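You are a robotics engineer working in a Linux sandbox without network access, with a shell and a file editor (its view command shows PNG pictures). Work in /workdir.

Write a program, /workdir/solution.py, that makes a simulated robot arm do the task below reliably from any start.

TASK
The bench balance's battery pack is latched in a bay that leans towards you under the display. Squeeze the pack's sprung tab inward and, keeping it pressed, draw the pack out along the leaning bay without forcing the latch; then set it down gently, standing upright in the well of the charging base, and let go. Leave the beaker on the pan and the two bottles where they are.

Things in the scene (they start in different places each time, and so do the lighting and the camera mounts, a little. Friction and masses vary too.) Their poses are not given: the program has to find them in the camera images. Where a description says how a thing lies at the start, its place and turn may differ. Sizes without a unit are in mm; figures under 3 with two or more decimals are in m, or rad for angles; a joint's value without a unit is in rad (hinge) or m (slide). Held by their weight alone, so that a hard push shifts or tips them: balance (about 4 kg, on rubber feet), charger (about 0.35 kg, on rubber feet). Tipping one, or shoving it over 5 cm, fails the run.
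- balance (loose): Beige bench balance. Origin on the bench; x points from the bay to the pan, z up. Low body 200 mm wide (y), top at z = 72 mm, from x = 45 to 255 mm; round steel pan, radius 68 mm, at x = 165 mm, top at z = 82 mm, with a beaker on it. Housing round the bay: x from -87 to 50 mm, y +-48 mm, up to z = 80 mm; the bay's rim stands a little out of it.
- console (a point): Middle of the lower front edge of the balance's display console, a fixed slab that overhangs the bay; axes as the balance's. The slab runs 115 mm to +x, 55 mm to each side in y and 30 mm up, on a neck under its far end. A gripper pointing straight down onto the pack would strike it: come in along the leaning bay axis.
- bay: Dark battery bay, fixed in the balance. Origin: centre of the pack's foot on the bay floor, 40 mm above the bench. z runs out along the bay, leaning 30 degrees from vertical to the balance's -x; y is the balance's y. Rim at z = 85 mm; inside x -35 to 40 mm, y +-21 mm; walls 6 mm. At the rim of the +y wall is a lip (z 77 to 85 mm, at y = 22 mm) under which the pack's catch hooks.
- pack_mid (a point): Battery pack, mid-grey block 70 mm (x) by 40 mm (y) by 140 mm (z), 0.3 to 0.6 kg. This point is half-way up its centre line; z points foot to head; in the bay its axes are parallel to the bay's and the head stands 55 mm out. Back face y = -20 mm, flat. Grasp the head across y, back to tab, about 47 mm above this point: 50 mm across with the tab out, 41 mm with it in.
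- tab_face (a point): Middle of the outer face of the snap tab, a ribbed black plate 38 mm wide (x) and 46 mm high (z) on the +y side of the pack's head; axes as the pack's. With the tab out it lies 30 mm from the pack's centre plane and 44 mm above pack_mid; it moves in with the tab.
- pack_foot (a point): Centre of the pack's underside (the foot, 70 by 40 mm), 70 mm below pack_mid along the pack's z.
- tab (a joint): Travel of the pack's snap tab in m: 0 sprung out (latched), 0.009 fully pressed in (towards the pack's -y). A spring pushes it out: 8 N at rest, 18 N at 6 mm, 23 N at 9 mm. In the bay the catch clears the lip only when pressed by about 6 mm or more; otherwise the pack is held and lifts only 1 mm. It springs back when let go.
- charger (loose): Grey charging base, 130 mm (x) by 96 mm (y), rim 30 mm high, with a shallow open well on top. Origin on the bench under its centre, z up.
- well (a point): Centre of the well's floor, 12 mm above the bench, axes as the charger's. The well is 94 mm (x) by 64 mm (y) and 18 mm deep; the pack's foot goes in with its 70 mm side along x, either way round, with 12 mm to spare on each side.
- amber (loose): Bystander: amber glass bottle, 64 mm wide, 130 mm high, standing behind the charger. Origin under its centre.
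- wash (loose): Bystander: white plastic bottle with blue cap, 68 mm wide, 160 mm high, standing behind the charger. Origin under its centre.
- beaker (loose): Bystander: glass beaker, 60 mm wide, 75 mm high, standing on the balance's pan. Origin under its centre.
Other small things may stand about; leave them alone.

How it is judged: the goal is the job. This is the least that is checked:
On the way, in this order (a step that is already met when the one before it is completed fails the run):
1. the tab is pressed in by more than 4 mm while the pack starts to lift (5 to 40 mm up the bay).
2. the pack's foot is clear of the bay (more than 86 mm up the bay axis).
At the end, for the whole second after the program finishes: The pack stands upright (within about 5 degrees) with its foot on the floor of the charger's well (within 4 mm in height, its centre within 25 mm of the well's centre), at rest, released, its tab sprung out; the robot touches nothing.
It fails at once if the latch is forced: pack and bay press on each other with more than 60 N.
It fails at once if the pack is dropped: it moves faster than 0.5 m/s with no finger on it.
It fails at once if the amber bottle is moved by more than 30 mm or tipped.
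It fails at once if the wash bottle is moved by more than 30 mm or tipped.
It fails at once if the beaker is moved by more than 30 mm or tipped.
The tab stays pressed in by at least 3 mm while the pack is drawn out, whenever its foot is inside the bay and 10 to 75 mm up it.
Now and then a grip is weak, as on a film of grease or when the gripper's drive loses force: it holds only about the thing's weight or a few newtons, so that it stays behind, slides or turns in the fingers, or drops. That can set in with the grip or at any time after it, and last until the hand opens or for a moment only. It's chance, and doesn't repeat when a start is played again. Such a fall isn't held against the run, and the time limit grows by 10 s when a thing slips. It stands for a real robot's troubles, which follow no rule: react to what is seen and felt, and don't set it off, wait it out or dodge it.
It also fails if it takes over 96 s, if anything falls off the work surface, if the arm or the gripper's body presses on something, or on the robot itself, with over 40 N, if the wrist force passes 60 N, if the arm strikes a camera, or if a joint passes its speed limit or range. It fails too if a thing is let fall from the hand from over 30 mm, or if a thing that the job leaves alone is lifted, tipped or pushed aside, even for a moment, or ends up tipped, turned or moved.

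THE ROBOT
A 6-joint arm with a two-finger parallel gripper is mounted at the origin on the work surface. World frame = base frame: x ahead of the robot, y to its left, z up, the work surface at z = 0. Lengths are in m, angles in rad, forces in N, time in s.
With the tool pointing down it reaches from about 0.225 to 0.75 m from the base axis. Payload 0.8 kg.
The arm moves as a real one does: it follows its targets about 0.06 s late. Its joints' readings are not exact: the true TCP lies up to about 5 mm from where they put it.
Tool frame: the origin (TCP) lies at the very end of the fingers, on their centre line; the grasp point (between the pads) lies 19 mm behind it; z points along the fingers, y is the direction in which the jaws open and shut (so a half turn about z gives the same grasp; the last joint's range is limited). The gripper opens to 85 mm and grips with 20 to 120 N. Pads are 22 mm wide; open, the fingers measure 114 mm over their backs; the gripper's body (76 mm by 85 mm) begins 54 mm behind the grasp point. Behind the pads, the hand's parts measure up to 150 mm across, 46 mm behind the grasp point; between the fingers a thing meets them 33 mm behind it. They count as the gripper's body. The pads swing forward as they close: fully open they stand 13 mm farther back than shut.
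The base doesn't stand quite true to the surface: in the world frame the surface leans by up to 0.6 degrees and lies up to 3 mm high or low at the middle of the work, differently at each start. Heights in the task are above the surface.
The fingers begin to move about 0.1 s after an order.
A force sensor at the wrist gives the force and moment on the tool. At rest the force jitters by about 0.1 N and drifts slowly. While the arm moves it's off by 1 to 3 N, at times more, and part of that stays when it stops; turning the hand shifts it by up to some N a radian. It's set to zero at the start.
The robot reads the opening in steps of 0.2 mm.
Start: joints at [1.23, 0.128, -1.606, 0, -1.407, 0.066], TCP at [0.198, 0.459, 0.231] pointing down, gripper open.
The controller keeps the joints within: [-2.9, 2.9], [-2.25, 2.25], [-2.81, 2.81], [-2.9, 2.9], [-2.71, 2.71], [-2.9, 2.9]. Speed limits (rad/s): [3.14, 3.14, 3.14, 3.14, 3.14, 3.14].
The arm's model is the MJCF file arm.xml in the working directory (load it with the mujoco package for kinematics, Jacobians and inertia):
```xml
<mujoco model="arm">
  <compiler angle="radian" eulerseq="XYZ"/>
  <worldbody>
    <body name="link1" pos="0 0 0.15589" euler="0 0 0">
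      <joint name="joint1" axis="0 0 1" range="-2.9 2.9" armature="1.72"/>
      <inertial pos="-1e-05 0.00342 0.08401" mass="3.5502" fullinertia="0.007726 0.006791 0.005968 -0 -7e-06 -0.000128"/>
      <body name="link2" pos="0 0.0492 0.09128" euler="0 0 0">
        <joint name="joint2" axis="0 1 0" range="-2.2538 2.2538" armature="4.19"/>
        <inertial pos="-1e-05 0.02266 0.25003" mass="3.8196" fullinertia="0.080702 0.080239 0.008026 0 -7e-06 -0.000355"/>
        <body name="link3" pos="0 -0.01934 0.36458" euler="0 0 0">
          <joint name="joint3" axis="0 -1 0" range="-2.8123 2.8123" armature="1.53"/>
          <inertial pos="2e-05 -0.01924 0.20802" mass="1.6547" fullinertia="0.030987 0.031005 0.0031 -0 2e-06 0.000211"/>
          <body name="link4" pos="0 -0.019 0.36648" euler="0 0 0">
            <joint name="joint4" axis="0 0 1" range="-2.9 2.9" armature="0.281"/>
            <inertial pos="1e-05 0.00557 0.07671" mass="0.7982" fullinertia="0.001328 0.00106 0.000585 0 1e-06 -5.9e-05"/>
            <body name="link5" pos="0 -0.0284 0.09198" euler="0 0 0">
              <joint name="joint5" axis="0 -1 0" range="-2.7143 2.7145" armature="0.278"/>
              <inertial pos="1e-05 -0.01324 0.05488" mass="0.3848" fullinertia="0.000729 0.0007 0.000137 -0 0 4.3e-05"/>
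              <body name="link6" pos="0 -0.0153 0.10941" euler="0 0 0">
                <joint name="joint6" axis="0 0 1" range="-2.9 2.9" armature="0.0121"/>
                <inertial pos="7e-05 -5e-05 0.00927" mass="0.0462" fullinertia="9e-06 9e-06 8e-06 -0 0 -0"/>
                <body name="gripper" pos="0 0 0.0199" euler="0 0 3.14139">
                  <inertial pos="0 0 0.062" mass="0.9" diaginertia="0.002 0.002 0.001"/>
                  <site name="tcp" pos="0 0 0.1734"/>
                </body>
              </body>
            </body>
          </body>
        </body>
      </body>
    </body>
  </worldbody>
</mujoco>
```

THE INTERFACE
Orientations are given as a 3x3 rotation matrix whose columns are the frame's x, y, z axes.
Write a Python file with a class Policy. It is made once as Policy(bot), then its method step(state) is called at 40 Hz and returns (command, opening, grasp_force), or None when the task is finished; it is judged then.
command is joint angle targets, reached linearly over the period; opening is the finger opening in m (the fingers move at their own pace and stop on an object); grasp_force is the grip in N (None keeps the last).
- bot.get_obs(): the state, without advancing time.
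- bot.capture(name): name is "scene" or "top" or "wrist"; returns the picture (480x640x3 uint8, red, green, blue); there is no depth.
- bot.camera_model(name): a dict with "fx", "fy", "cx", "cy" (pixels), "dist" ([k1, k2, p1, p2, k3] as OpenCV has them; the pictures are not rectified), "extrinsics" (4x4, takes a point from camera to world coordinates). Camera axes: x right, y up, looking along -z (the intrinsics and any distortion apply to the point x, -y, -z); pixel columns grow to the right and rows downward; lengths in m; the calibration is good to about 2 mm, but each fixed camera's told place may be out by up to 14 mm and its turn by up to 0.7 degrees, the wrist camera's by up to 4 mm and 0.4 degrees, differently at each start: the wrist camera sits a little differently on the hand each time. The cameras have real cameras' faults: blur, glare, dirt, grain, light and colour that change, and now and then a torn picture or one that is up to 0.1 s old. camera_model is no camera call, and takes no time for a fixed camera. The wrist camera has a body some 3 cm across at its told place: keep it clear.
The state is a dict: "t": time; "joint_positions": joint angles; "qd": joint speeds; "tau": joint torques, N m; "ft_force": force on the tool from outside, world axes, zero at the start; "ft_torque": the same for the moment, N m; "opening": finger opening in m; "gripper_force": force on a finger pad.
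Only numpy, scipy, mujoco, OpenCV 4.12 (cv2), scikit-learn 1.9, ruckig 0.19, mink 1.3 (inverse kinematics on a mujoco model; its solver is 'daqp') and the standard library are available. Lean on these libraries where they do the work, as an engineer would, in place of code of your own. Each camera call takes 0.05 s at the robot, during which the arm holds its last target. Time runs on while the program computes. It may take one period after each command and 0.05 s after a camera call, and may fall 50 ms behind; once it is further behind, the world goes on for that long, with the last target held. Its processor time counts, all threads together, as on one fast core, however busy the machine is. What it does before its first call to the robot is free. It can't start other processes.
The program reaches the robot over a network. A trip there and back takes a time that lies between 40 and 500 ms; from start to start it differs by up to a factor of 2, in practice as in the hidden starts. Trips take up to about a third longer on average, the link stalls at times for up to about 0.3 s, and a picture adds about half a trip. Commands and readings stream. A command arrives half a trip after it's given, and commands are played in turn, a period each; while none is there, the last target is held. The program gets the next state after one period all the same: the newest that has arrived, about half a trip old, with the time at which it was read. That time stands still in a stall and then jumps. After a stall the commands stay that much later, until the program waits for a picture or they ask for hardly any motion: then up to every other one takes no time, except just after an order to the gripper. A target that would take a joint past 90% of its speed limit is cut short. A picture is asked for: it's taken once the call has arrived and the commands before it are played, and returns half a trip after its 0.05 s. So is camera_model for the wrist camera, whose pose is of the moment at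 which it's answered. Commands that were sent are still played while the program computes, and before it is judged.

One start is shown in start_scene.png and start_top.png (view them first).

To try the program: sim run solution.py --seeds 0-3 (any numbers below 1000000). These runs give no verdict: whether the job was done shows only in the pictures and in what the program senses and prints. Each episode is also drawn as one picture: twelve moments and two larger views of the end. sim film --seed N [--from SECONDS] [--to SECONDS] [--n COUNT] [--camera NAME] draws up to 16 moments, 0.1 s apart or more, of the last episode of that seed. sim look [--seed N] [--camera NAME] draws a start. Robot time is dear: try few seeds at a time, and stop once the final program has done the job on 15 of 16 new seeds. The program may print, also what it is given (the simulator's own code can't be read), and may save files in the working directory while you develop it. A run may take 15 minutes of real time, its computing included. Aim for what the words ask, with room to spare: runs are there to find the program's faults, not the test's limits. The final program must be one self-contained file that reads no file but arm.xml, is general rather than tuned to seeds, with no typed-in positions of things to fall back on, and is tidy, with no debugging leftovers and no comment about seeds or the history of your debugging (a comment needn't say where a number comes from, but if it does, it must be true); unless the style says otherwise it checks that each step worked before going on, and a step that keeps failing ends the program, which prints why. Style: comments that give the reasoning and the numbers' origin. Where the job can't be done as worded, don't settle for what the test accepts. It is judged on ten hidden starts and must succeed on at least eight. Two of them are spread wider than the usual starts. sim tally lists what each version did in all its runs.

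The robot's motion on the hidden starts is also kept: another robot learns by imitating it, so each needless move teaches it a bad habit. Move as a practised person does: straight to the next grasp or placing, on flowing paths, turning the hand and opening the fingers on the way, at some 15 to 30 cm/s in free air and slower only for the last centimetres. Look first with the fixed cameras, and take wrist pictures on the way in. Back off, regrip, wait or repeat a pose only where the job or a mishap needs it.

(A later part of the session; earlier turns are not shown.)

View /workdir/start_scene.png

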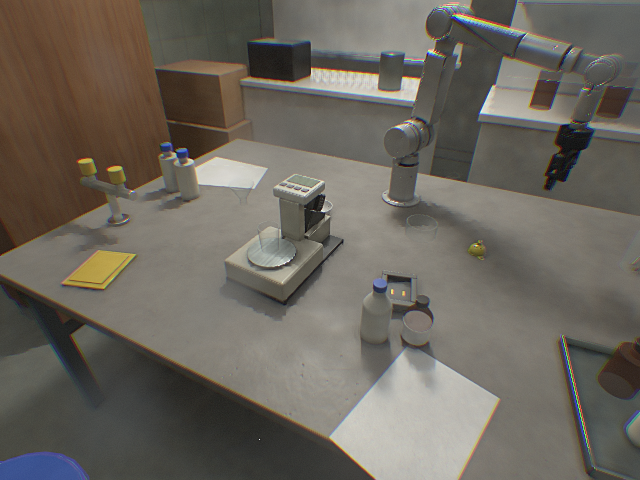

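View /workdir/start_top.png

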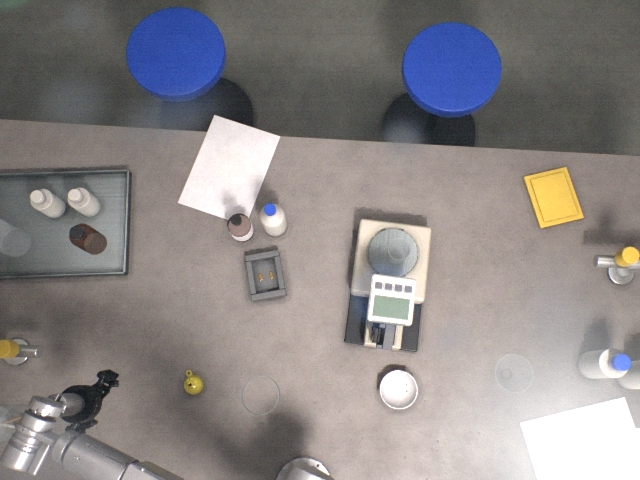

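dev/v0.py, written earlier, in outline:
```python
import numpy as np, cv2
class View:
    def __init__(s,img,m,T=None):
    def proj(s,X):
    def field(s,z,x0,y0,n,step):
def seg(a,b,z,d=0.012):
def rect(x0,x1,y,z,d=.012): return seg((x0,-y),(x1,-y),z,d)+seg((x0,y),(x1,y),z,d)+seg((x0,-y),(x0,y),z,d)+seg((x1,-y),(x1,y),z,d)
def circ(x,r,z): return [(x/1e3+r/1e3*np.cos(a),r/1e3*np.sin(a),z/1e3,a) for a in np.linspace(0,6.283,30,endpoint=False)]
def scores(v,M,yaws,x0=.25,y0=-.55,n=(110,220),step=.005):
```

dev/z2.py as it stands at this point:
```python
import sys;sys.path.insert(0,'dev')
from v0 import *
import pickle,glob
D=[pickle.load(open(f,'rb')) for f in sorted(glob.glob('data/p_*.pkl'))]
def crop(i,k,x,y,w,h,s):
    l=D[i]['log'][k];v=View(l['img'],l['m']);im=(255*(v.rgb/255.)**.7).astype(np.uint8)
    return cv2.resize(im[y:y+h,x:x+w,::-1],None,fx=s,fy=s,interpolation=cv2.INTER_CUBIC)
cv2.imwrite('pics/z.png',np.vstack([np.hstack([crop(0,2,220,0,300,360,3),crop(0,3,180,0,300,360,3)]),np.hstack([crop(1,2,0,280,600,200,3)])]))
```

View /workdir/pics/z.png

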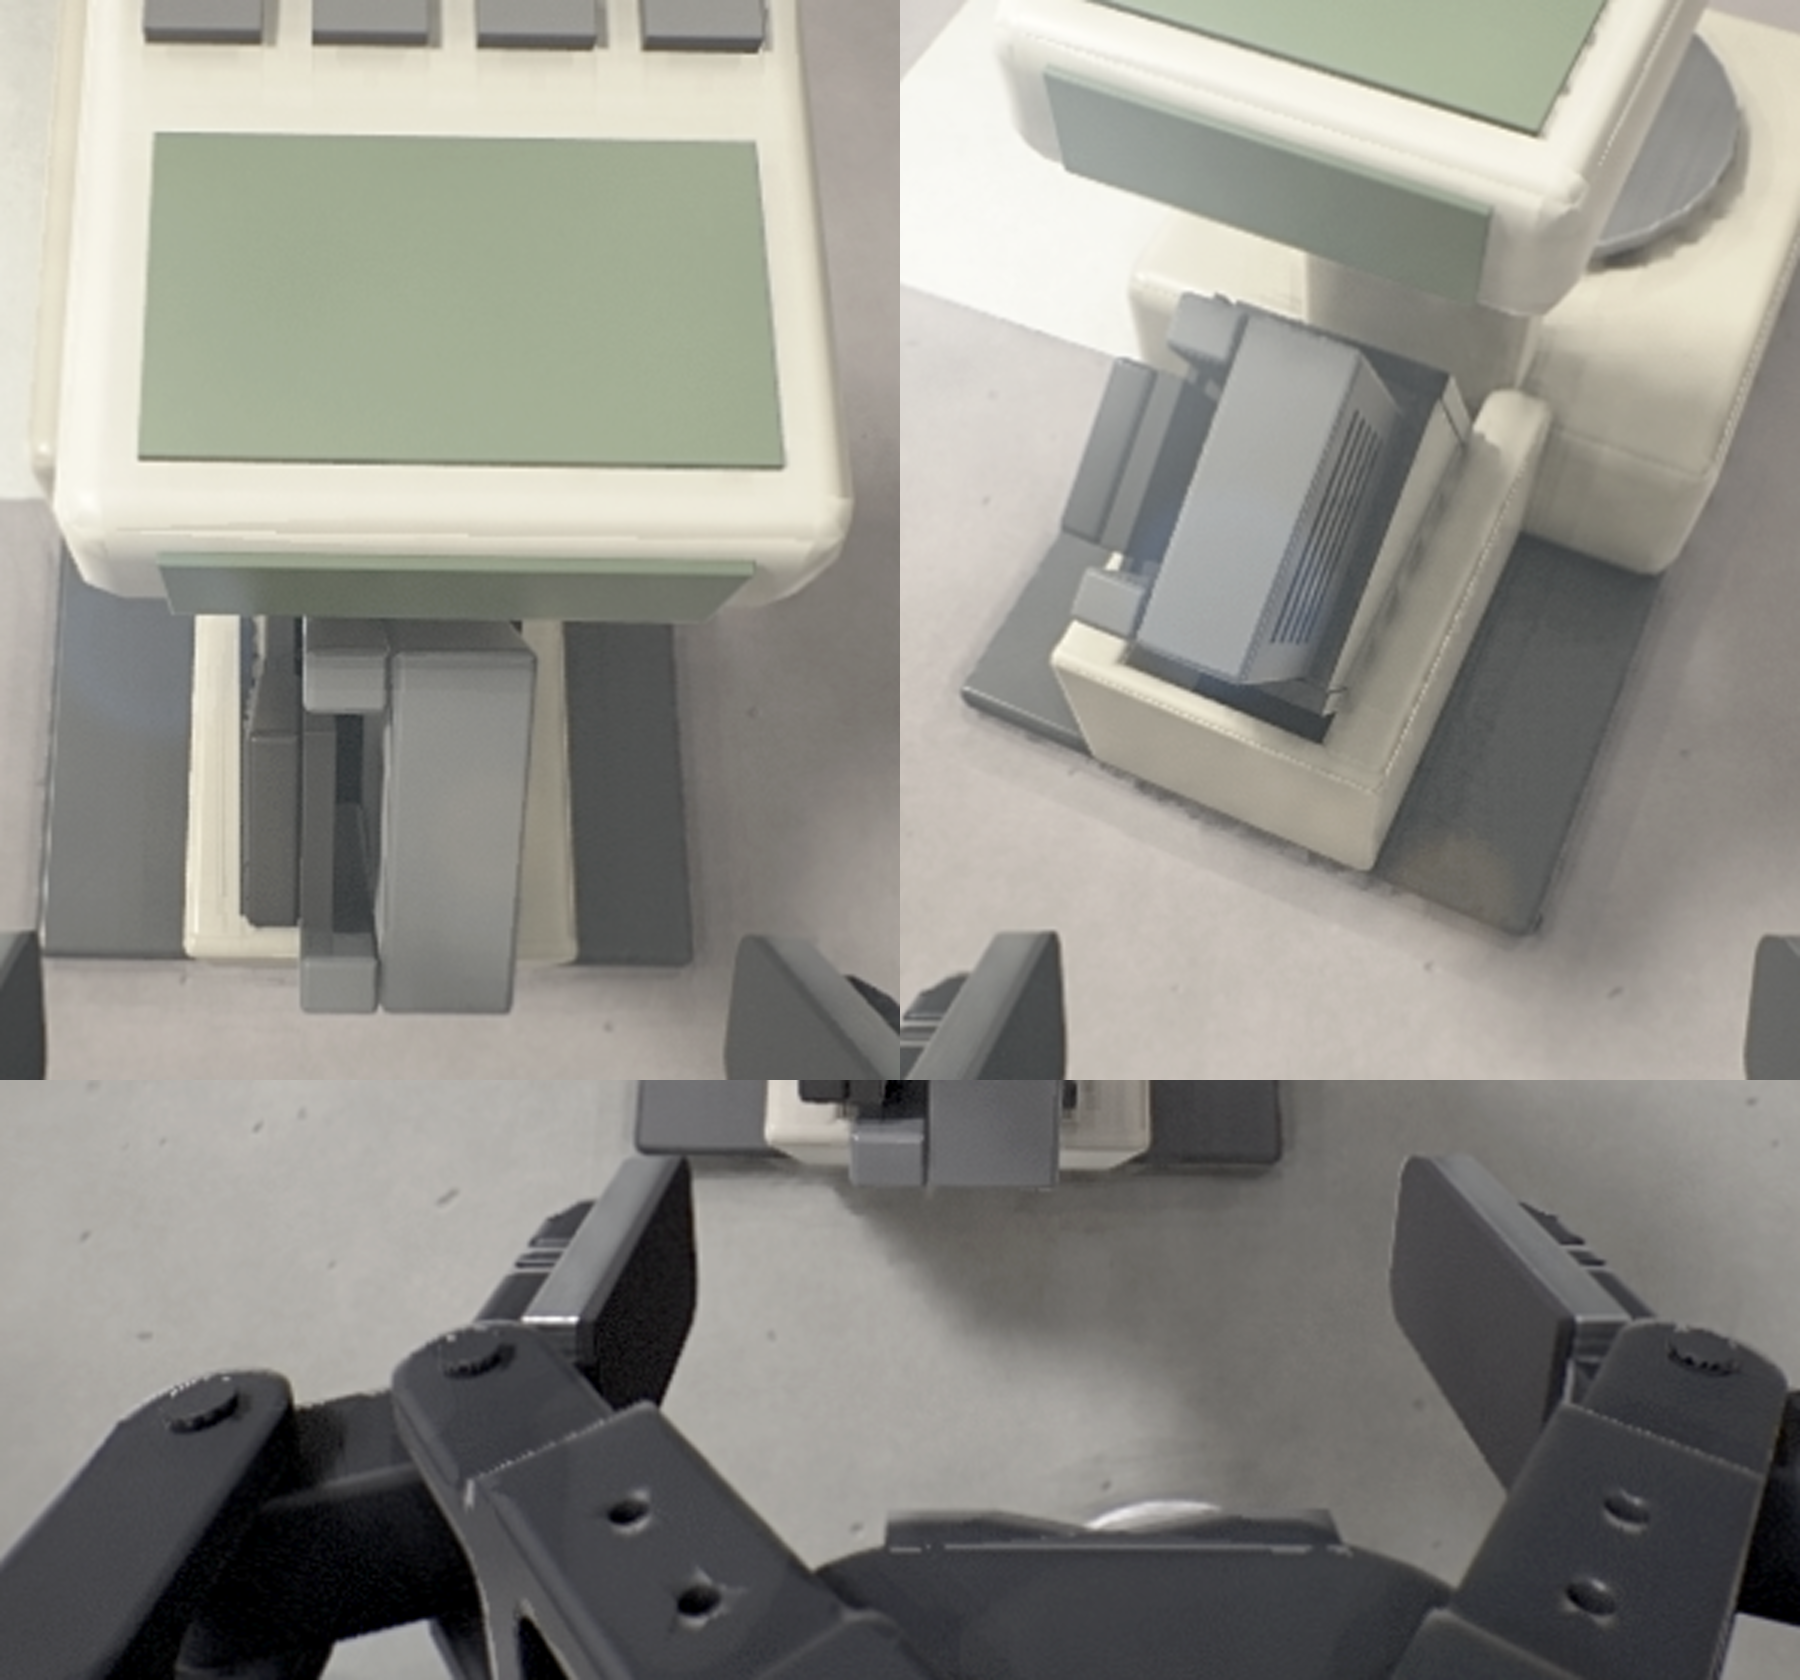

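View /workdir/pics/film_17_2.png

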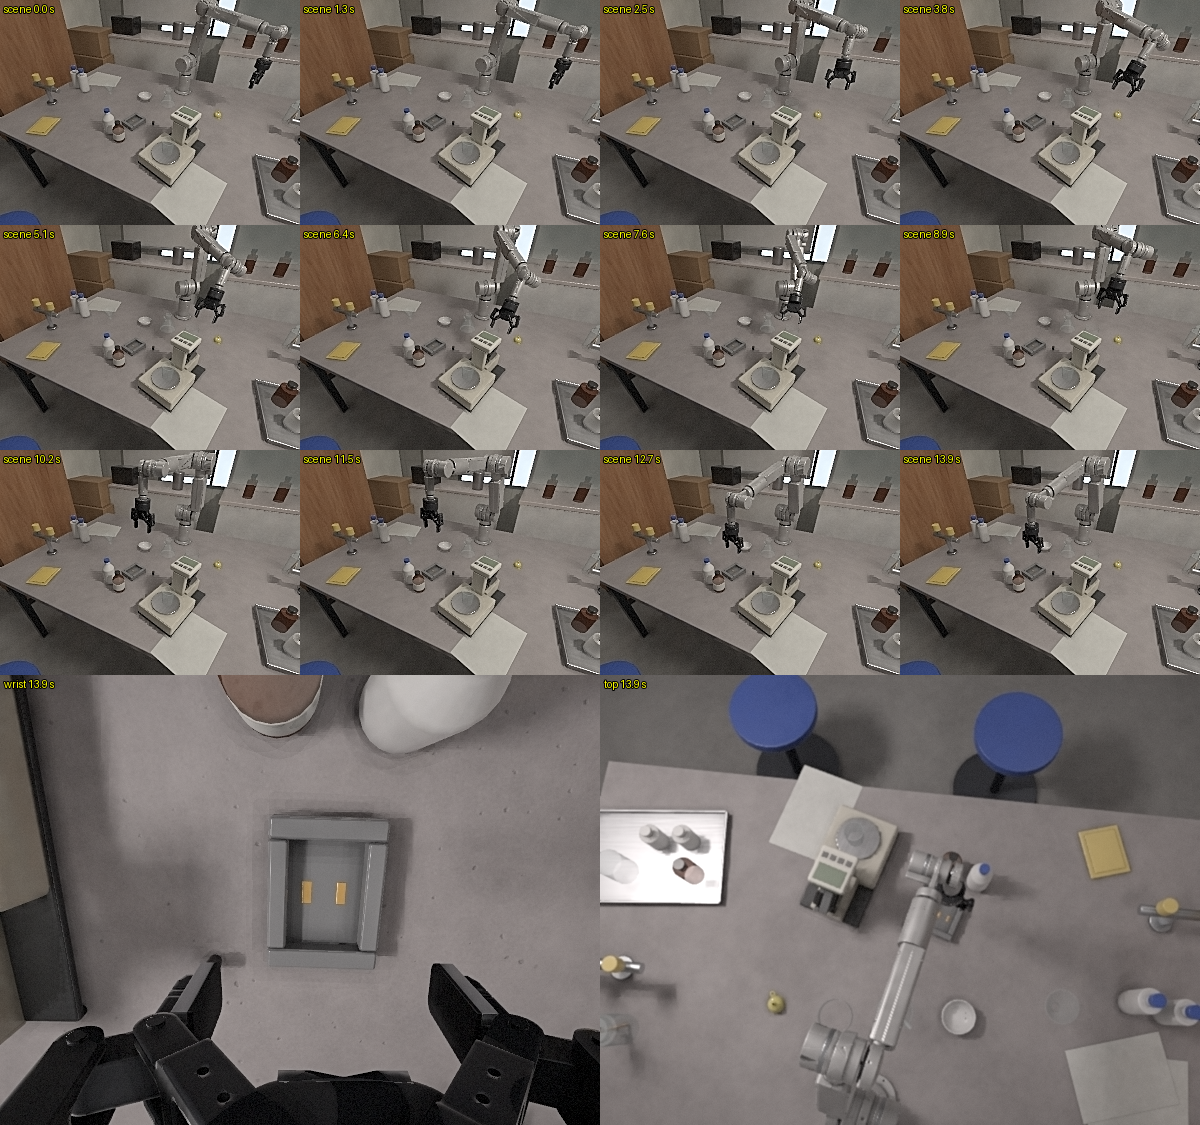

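```bash
cd /workdir; cat > dev/tri.py <<'E'
import sys;sys.path.insert(0,'dev')
from v0 import *
import pickle,glob
np.set_printoptions(precision=1,suppress=True)
D=[pickle.load(open(f,'rb')) for f in sorted(glob.glob('data/p_*.pkl'))]
V=[View(l['img'],l['m']) for l in D[0]['log']]
P=dict(lcdBR=((784,467),(1538,132)),fTL=((160,553),(1045,66)),fTR=((755,563),(1493,207)),fBL=((172,613),(1066,170)),fBR=((712,620),(1479,305)),pTR=((535,655),(1358,350)),pBR=((512,1012),(1243,683)),pBL=((300,1010),(1072,615)),plL=((40,957),(962,692)),plR=((692,965),(1530,932)))
B=D[0]['B'];c,s=np.cos(B[2]),np.sin(B[2]);R=np.array([[c,-s,0],[s,c,0],[0,0,1]])
for k,(a,b) in P.items():
    a=(np.array(a)-1.)/3+[220,0];b=(np.array(b)-1.)/3+[180-300,0]
    X=cv2.triangulatePoints(V[2].P,V[3].P,a,b)[:,0];X=X[:3]/X[3];print(k,(X-np.r_[B[:2],0])@R*1e3,V[2].proj(X)-a)
    if k=='lcdBR': z=X[2]
def back(v,u,z):
    d=v.T[:3,:3]@np.linalg.inv(v.K)@np.r_[u,1];return v.T[:3,3]+d*(z-v.T[2,3])/d[2]
for a in((154,132),(755,142),(138,458)): print((back(V[2],(np.array(a)-1.)/3+[220,0],z)-np.r_[B[:2],0])@R*1e3)
for a in((921,17),(951,45),(963,18),(1044,20),(1074,47)): print('btn',(back(V[1],np.array(a)-[640,0],z+.002)-np.r_[B[:2],0])@R*1e3)
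E
python dev/tri.py
```

```text
lcdBR [-40.4 -55.7 225.5] [ 0.3 -0.4]
fTL [-49.8  27.7 219. ] [ 0.6 -0.6]
fTR [-51.6 -53.1 219.5] [ 0.4 -0.4]
fBL [-51.1  27.9 198.9] [ 1.1 -1.2]
fBR [-53.  -53.7 200.3] [ 0.5 -0.5]
pTR [-51.6 -31.3 178.1] [ 0.5 -0.6]
pBR [-110.3  -31.3  142.9] [ 0.8 -0.9]
pBL [-109.7    8.2  142.1] [ 1.2 -1.2]
plL [-93.5  86.1  11.8] [ 1.1 -1.1]
plR [ -95.9 -109.6    9.7] [ 0.8 -0.9]
[ 12.   29.9 225.5]
[ 10.4 -56.4 225.5]
[-39.3  30.4 225.5]
btn [ 41.9  32.4 227.5]
btn [ 22.5  14.6 227.5]
btn [ 41.2   7.7 227.5]
btn [ 39.9 -39.8 227.5]
btn [ 21.3 -56.1 227.5]
```

```bash
cd /workdir; cat > dev/vis.py <<'E'
import cv2
import numpy as np
from scipy.ndimage import maximum_filter
from scipy.optimize import least_squares
from scipy.spatial.transform import Rotation

MM = 1e-3
DEG = np.pi / 180
LEAN = 30 * DEG


def frame(xyz=(0, 0, 0), yaw=0.0, tilt=0.0):
    """4x4 pose, turned by yaw about z, whose own z then leans by tilt towards its -x."""
    T = np.eye(4)
    T[:3, :3] = Rotation.from_euler("ZY", [yaw, -tilt]).as_matrix()
    T[:3, 3] = xyz
    return T


def moved(T, x):
    """T displaced by x = (shift, rotation vector), both in T's own axes."""
    D = np.eye(4)
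    D[:3, :3] = cv2.Rodrigues(np.asarray(x[3:], float))[0]
    D[:3, 3] = x[:3]
    return T @ D


def apply(T, points):
    return np.asarray(points) @ T[:3, :3].T + T[:3, 3]


def yaw_of(T):
    return np.arctan2(-T[0, 1], T[1, 1])


class Shape:
    """Points along a thing's edges, and the boxes that can hide them. Built in mm, kept in m."""

    def __init__(self):
        self.points, self.tangents, self.boxes = np.zeros((0, 3)), np.zeros((0, 3)), []
        self.signs = np.zeros(0)

    def line(self, *corners, gap=5, T=np.eye(4), sign=0):
        for a, b in zip(corners, corners[1:]):
            a, b = apply(T, np.array([a, b]) * MM)
            length = np.linalg.norm(b - a)
            n = max(1, round(length / (gap * MM)))
            self.points = np.r_[self.points, a + np.outer((np.arange(n) + 0.5) / n, b - a)]
            self.tangents = np.r_[self.tangents, np.tile((b - a) / length, (n, 1))]
            self.signs = np.r_[self.signs, np.full(n, sign)]

    def rect(self, x0, x1, y0, y1, z, **options):
        self.line((x0, y0, z), (x1, y0, z), (x1, y1, z), (x0, y1, z), (x0, y0, z), **options)

    def box(self, x0, x1, y0, y1, z0, z1, T=np.eye(4)):
        self.boxes.append((T, np.array([x0, y0, z0]) * MM, np.array([x1, y1, z1]) * MM))


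def hidden(points, eye, boxes, T):
    """Which world points are behind one of the boxes (posed by T), seen from eye: a slab test."""
    out = np.zeros(len(points), bool)
    for place, low, high in boxes:
        inverse = np.linalg.inv(T @ place)
        origin = apply(inverse, eye)
        ray = apply(inverse, points) - origin + 1e-12
        a, b = (low - origin) / ray, (high - origin) / ray
        enter, leave = np.minimum(a, b).max(1), np.maximum(a, b).min(1)
        # The last 4 mm of the ray don't count, so that an edge isn't hidden by its own box.
        out |= (enter < leave) & (leave > 0) & (enter < 1 - 4 * MM / np.linalg.norm(ray, axis=1))
    return out


class View:
    """One rectified picture with its camera's pose, and the things known to block it."""

    def __init__(self, picture, model, pose, blockers=()):
        self.K = np.array([[model["fx"], 0, model["cx"]], [0, model["fy"], model["cy"]], [0, 0, 1]])
        self.rgb = cv2.undistort(picture, self.K, np.asarray(model["dist"]))
        self.eye, self.blockers = pose[:3, 3], list(blockers)
        self.P = self.K @ np.diag([1.0, -1, -1]) @ np.linalg.inv(pose)[:3]
        # The square root lifts the edges between dark parts.
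        gray = np.sqrt(cv2.cvtColor(self.rgb, cv2.COLOR_RGB2GRAY).astype(np.float32) + 8)
        self.gray = cv2.GaussianBlur(gray, (0, 0), 0.9)
        self.gx, self.gy = (cv2.Sobel(self.gray, -1, i, 1 - i, scale=1 / 8) for i in (1, 0))
        self.slope = cv2.magnitude(self.gx, self.gy)
        self.grain = 2 * float(np.median(self.slope[::4, ::4])) + 0.05

    def project(self, points):
        u = points @ self.P[:, :3].T + self.P[:, 3]
        return u[..., :2] / np.maximum(u[..., 2:], 1e-6)

    def sees(self, shape, T, margin=6):
        points = apply(T, shape.points)
        u = self.project(points)
        seen = ((u > margin) & (u < np.array(self.gray.shape[::-1]) - margin)).all(1)
        for boxes, place in [(shape.boxes, T)] + self.blockers:
            seen &= ~hidden(points, self.eye, boxes, place)
        return seen

    def edge_field(self, z, xs, ys):
        """Edges as they would lie on the plane at height z: strength times (cos, sin) of twice
        their direction, so that light-to-dark and dark-to-light count alike."""
        half = (xs[1] - xs[0]) / 2
        H = self.P @ np.array([[0, half, xs[0]], [half, 0, ys[0]], [0, 0, z], [0, 0, 1]])
        gray, slope = (cv2.warpPerspective(a, H, (2 * len(ys), 2 * len(xs)),
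                                           flags=cv2.INTER_LINEAR | cv2.WARP_INVERSE_MAP)
                       for a in (self.gray, self.slope))
        a, b = cv2.Sobel(gray, -1, 0, 1), cv2.Sobel(gray, -1, 1, 0)
        weight = slope**2 / (slope**2 + self.grain**2) / (a * a + b * b + 1e-9)
        fields = [cv2.GaussianBlur(f * weight, (0, 0), 1.2)[::2, ::2] for f in (a * a - b * b, 2 * a * b)]
        # Taking off the local mean cancels the direction that a slanting view gives to grain.
        return [f - cv2.blur(f, (15, 15)) for f in fields]

    def scores(self, shape, xs, ys, yaws, typical):
        """How well the shape's level edges match at each (yaw, x, y) on the bench.
        Which edges show is judged once, at the typical pose."""
        use = self.sees(shape, typical) & (abs(shape.tangents[:, 2]) < 1e-6)
        points, tangents = shape.points[use], shape.tangents[use]
        step = xs[1] - xs[0]
        pad = int(np.hypot(*points[:, :2].T).max(initial=0) / step) + 2
        wide = [a[0] + step * np.arange(-pad, len(a) + pad) for a in (xs, ys)]
        heights = np.round(points[:, 2], 3)
        fields = {z: self.edge_field(z + typical[2, 3], *wide) for z in set(heights)}
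        normals = np.arctan2(tangents[:, 0], -tangents[:, 1])
        total = np.zeros((len(yaws), len(xs), len(ys)), np.float32)
        for layer, yaw in zip(total, yaws):
            cells = pad + np.rint(apply(frame(yaw=yaw), points)[:, :2] / step).astype(int)
            angles = (2 * (normals + yaw)).astype(np.float32)
            for (i, j), z, c, s in zip(cells, heights, np.cos(angles), np.sin(angles)):
                window = np.s_[i:i + len(xs), j:j + len(ys)]
                layer += c * fields[z][0][window] + s * fields[z][1][window]
        return total / max(len(points), 1)

    def edges_near(self, shape, T, reach):
        """For each visible edge point, the picture's edge within reach pixels across it.
        Returns the points, their normals in the picture, the edge's pixel and its weight."""
        seen = self.sees(shape, T)
        points = shape.points[seen]
        u = self.project(apply(T, points))
        along = self.project(apply(T, points + MM * shape.tangents[seen])) - u
        along /= np.linalg.norm(along, axis=1, keepdims=True) + 1e-12
        normal = along[:, ::-1] * [1, -1]
        if not len(points):
            return points, normal, u, np.zeros(0)
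        offsets = np.arange(-reach, reach + 0.01, 0.25)
        grid = (u[:, None] + offsets[:, None] * normal[:, None]).astype(np.float32)
        gx, gy = (cv2.remap(g, grid, None, cv2.INTER_CUBIC) for g in (self.gx, self.gy))
        across = gx * normal[:, :1] + gy * normal[:, 1:]
        sign = shape.signs[seen, None]
        across = np.where(sign == 0, abs(across), across * sign)
        across = np.maximum(across - abs(gx * along[:, :1] + gy * along[:, 1:]), 0)
        peak = (across >= np.roll(across, 1, 1)) & (across >= np.roll(across, -1, 1))
        peak[:, [0, -1]] = False
        strength = peak * across / (across + 2 * self.grain)
        pick = (strength * np.exp(-(offsets / reach) ** 2)).argmax(1)
        return points, normal, u + offsets[pick, None] * normal, strength[np.arange(len(u)), pick]


def fit(views, shape, T, slack, reaches=(8, 5, 3, 2)):
    """Pull the shape's edges onto the pictures'. slack is the expected error of T along and about
    its own axes. Returns the pose and the share of edge points that found an edge."""
    x = np.zeros(6)
    slack = np.array(slack, float)
    for reach in reaches:
        found = [view.edges_near(shape, moved(T, x * slack), reach) for view in views]

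        def misses(x):
            pose = moved(T, x * slack)
            return np.concatenate([((view.project(apply(pose, points)) - pixel) * normal).sum(1)
                                   for view, (points, normal, pixel, _) in zip(views, found)])

        weight = np.concatenate([f[3] for f in found])
        scale = reach / 4

        def residuals(x):
            miss = misses(x)
            return np.r_[weight * miss / np.sqrt(1 + (miss / scale) ** 2), x * 0.5]

        x = least_squares(residuals, x, method="lm", max_nfev=60).x
    good = (abs(misses(x)) < 1.2) & (weight > 0.25)
    return moved(T, x * slack), good.sum() / max(len(good), 20)
E
cat > dev/cal.py <<'E'
import sys;sys.path.insert(0,'dev')
from vis import *
import pickle,glob
np.set_printoptions(precision=1,suppress=True,linewidth=200)
D=[pickle.load(open(f,'rb')) for f in sorted(glob.glob('data/p_*.pkl'))]
names='lx0 lx1 lw lz fx fw fz0 fz1 px pw pz bx hx'.split()
p0=np.array([-29,22,43,225.5,-41,41,199,219,-86,99,11,0,-87.])
def mk(p):
    lx0,lx1,lw,lz,fx,fw,fz0,fz1,px,pw,pz,bx,hx=p
    s=Shape();BAY=frame((bx*MM,0,.04),0,LEAN)
    def L(a,b,n,**k):
        s.line(a,b,gap=np.linalg.norm(np.subtract(a,b))/n,**k)
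    c=[(lx0,-lw,lz),(lx1,-lw,lz),(lx1,lw,lz),(lx0,lw,lz)]
    for i in range(4): L(c[i],c[(i+1)%4],14)
    c=[(fx,-fw,fz0),(fx,-fw,fz1),(fx,fw,fz1),(fx,fw,fz0)]
    for i in (0,2,3): L(c[i],c[(i+1)%4],14 if i==3 else 4)
    for g in(1,-1):
        L((px+4,g*pw,pz),(40,g*pw,pz),16);L((px,g*50,pz-4),(px,g*96,pz-4),8)
        L((-82,g*48,77),(40,g*48,77),16)
    L((-35,20,140),(-35,-20,140),10,T=BAY);L((-35,-20,140),(35,-20,140),14,T=BAY);L((35,-20,140),(35,20,140),10,T=BAY)
    s.box(-39,75,-54,54,197,224);s.box(-86,50,-47,47,12,79);s.box(-34,34,-19,19,0,139,T=BAY);s.box(-19,19,20,30,91,137,T=BAY)
    return s
def draw(v,s,T):
    im=cv2.resize(v.rgb[:,:,::-1],None,fx=2,fy=2,interpolation=cv2.INTER_CUBIC)
    for u in v.project(apply(T,s.points[v.sees(s,T)])): cv2.circle(im,tuple(np.rint((u*2+.5)*16).astype(int)),20,(0,0,255),-1,cv2.LINE_AA,4)
    return im
if __name__=='__main__':
  ims=[]
  for d in D:
    V=[View(l['img'],l['m'],l['m']['extrinsics']) for l in d['log'][:4]];B=d['B'];s=mk(p0);Ts=[]
    for v in V:
        xs=B[0]+np.arange(-.04,.04,.002);ys=B[1]+np.arange(-.04,.04,.002);yaws=B[2]+np.arange(-6,6.1,1.5)*DEG
        S=v.scores(s,xs,ys,yaws,frame((*B[:2],0),B[2]));k,i,j=np.unravel_index(S.argmax(),S.shape)
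        T,q=fit([v],s,frame((xs[i],ys[j],0),yaws[k]),[.01,.01,.005,.01,.01,.03]);Ts.append(T)
        print(round(S.max(),2),T[:3,3]*1e3,Rotation.from_matrix(T[:3,:3]).as_euler('ZYX')/DEG,round(q,2))
    p=p0.copy();x=np.zeros((4,6))
    for reach in(4,3,2,2):
        s=mk(p);F=[(v.sees(s,moved(T,xx)),v.edges_near(s,moved(T,xx),reach)) for v,T,xx in zip(V,Ts,x)]
        def res(z):
            s=mk(z[:13]);r=[(z[:13]-p0)*.03]; P=[]
            for v,T,xx,(seen,(_,n,u,w)) in zip(V,Ts,z[13:].reshape(4,6)/1e3,F):
                M=moved(T,xx);r.append(w*((v.project(apply(M,s.points[seen]))-u)*n).sum(1));P.append(np.r_[M[:3,3]*1e3*.3,M[2,:2]*100])
            P=np.array(P);r.append((P-P.mean(0)).ravel());r.append(P.mean(0)[2:]*.5)
            return np.concatenate(r)
        z=least_squares(res,np.r_[p,x.ravel()*1e3],loss='cauchy',f_scale=.5,max_nfev=15).x;p=z[:13];x=z[13:].reshape(4,6)/1e3
    print(dict(zip(names,p.round(1).tolist())))
    for T,xx in zip(Ts,x): T=moved(T,xx);print('   ',T[:3,3]*1e3,Rotation.from_matrix(T[:3,:3]).as_euler('ZYX')/DEG)
    ims.append(np.vstack([draw(V[k],mk(p),moved(Ts[k],x[k]))[:720,340:1080] for k in(2,3)]))
  cv2.imwrite('pics/z.png',np.hstack(ims))
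E
python dev/cal.py
```

View /workdir/pics/z.png

```text
0.4 [606.6 168.5   1.3] [-16.6  -0.4   0.7] 0.89
0.4 [606.8 168.    0.3] [-16.7  -0.4   0.5] 0.95
0.37 [607.6 167.2   1.2] [-16.7  -0.5   0.5] 0.89
0.45 [605.8 165.7  -2.6] [-17.8   0.6   0. ] 0.76
{'lx0': -28.0, 'lx1': 22.5, 'lw': 42.6, 'lz': 227.1, 'fx': -40.3, 'fw': 39.8, 'fz0': 201.3, 'fz1': 220.1, 'px': -85.8, 'pw': 100.1, 'pz': 8.4, 'bx': 1.2, 'hx': -87.0}
    [606.9 167.5   0.6] [-16.8  -0.9   0.3]
    [606.9 167.9   0. ] [-16.6  -0.8   0.4]
    [607.4 167.    0.7] [-16.8  -0.9   0.4]
    [607.4 165.9  -3.5] [-17.6  -0.1   0. ]
0.41 [ 485.3 -163.1   -0.9] [ 3.3 -1.8  0.5] 0.87
0.43 [ 476.3 -163.8   -1.6] [3.4 0.8 0.1] 0.87
0.39 [ 482.9 -165.7   -0.3] [ 3.2 -1.1  0. ] 0.82
0.43 [ 479.5 -164.2   -2. ] [ 2.1 -0.  -0.1] 0.7
{'lx0': -25.8, 'lx1': 25.0, 'lw': 43.1, 'lz': 224.3, 'fx': -40.9, 'fw': 40.7, 'fz0': 199.1, 'fz1': 218.6, 'px': -85.8, 'pw': 99.2, 'pz': 10.7, 'bx': 1.7, 'hx': -87.0}
    [ 485.6 -163.5    0.1] [ 3.4 -2.6  0.4]
    [ 476.2 -163.7   -1.5] [3.5 0.3 0.1]
    [ 482.9 -165.8    0.4] [ 3.2 -1.8  0. ]
    [ 481.5 -163.6   -1.1] [ 3.3 -1.3 -0.3]
0.4 [ 658.  -147.2    0.3] [18.1  0.4  0.2] 0.87
0.51 [ 657.9 -146.7   -0.3] [18.1  0.4  0.1] 0.98
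0.43 [ 659.  -148.6    0.8] [18.   0.2  0. ] 0.89
0.48 [ 660.3 -146.4   -2. ] [18.   0.1  0.1] 0.63
{'lx0': -30.3, 'lx1': 20.3, 'lw': 42.2, 'lz': 228.7, 'fx': -42.1, 'fw': 39.6, 'fz0': 202.9, 'fz1': 219.4, 'px': -84.1, 'pw': 100.0, 'pz': 8.1, 'bx': 1.2, 'hx': -87.0}
    [ 657.2 -148.2   -0.1] [17.9  0.5 -0.4]
    [ 656.5 -147.6   -0.3] [18.1  0.6 -0.2]
    [ 657.4 -149.5    0. ] [17.9  0.6 -0.2]
    [ 660.1 -146.1   -1.3] [18.2 -0.7  0.1]
```

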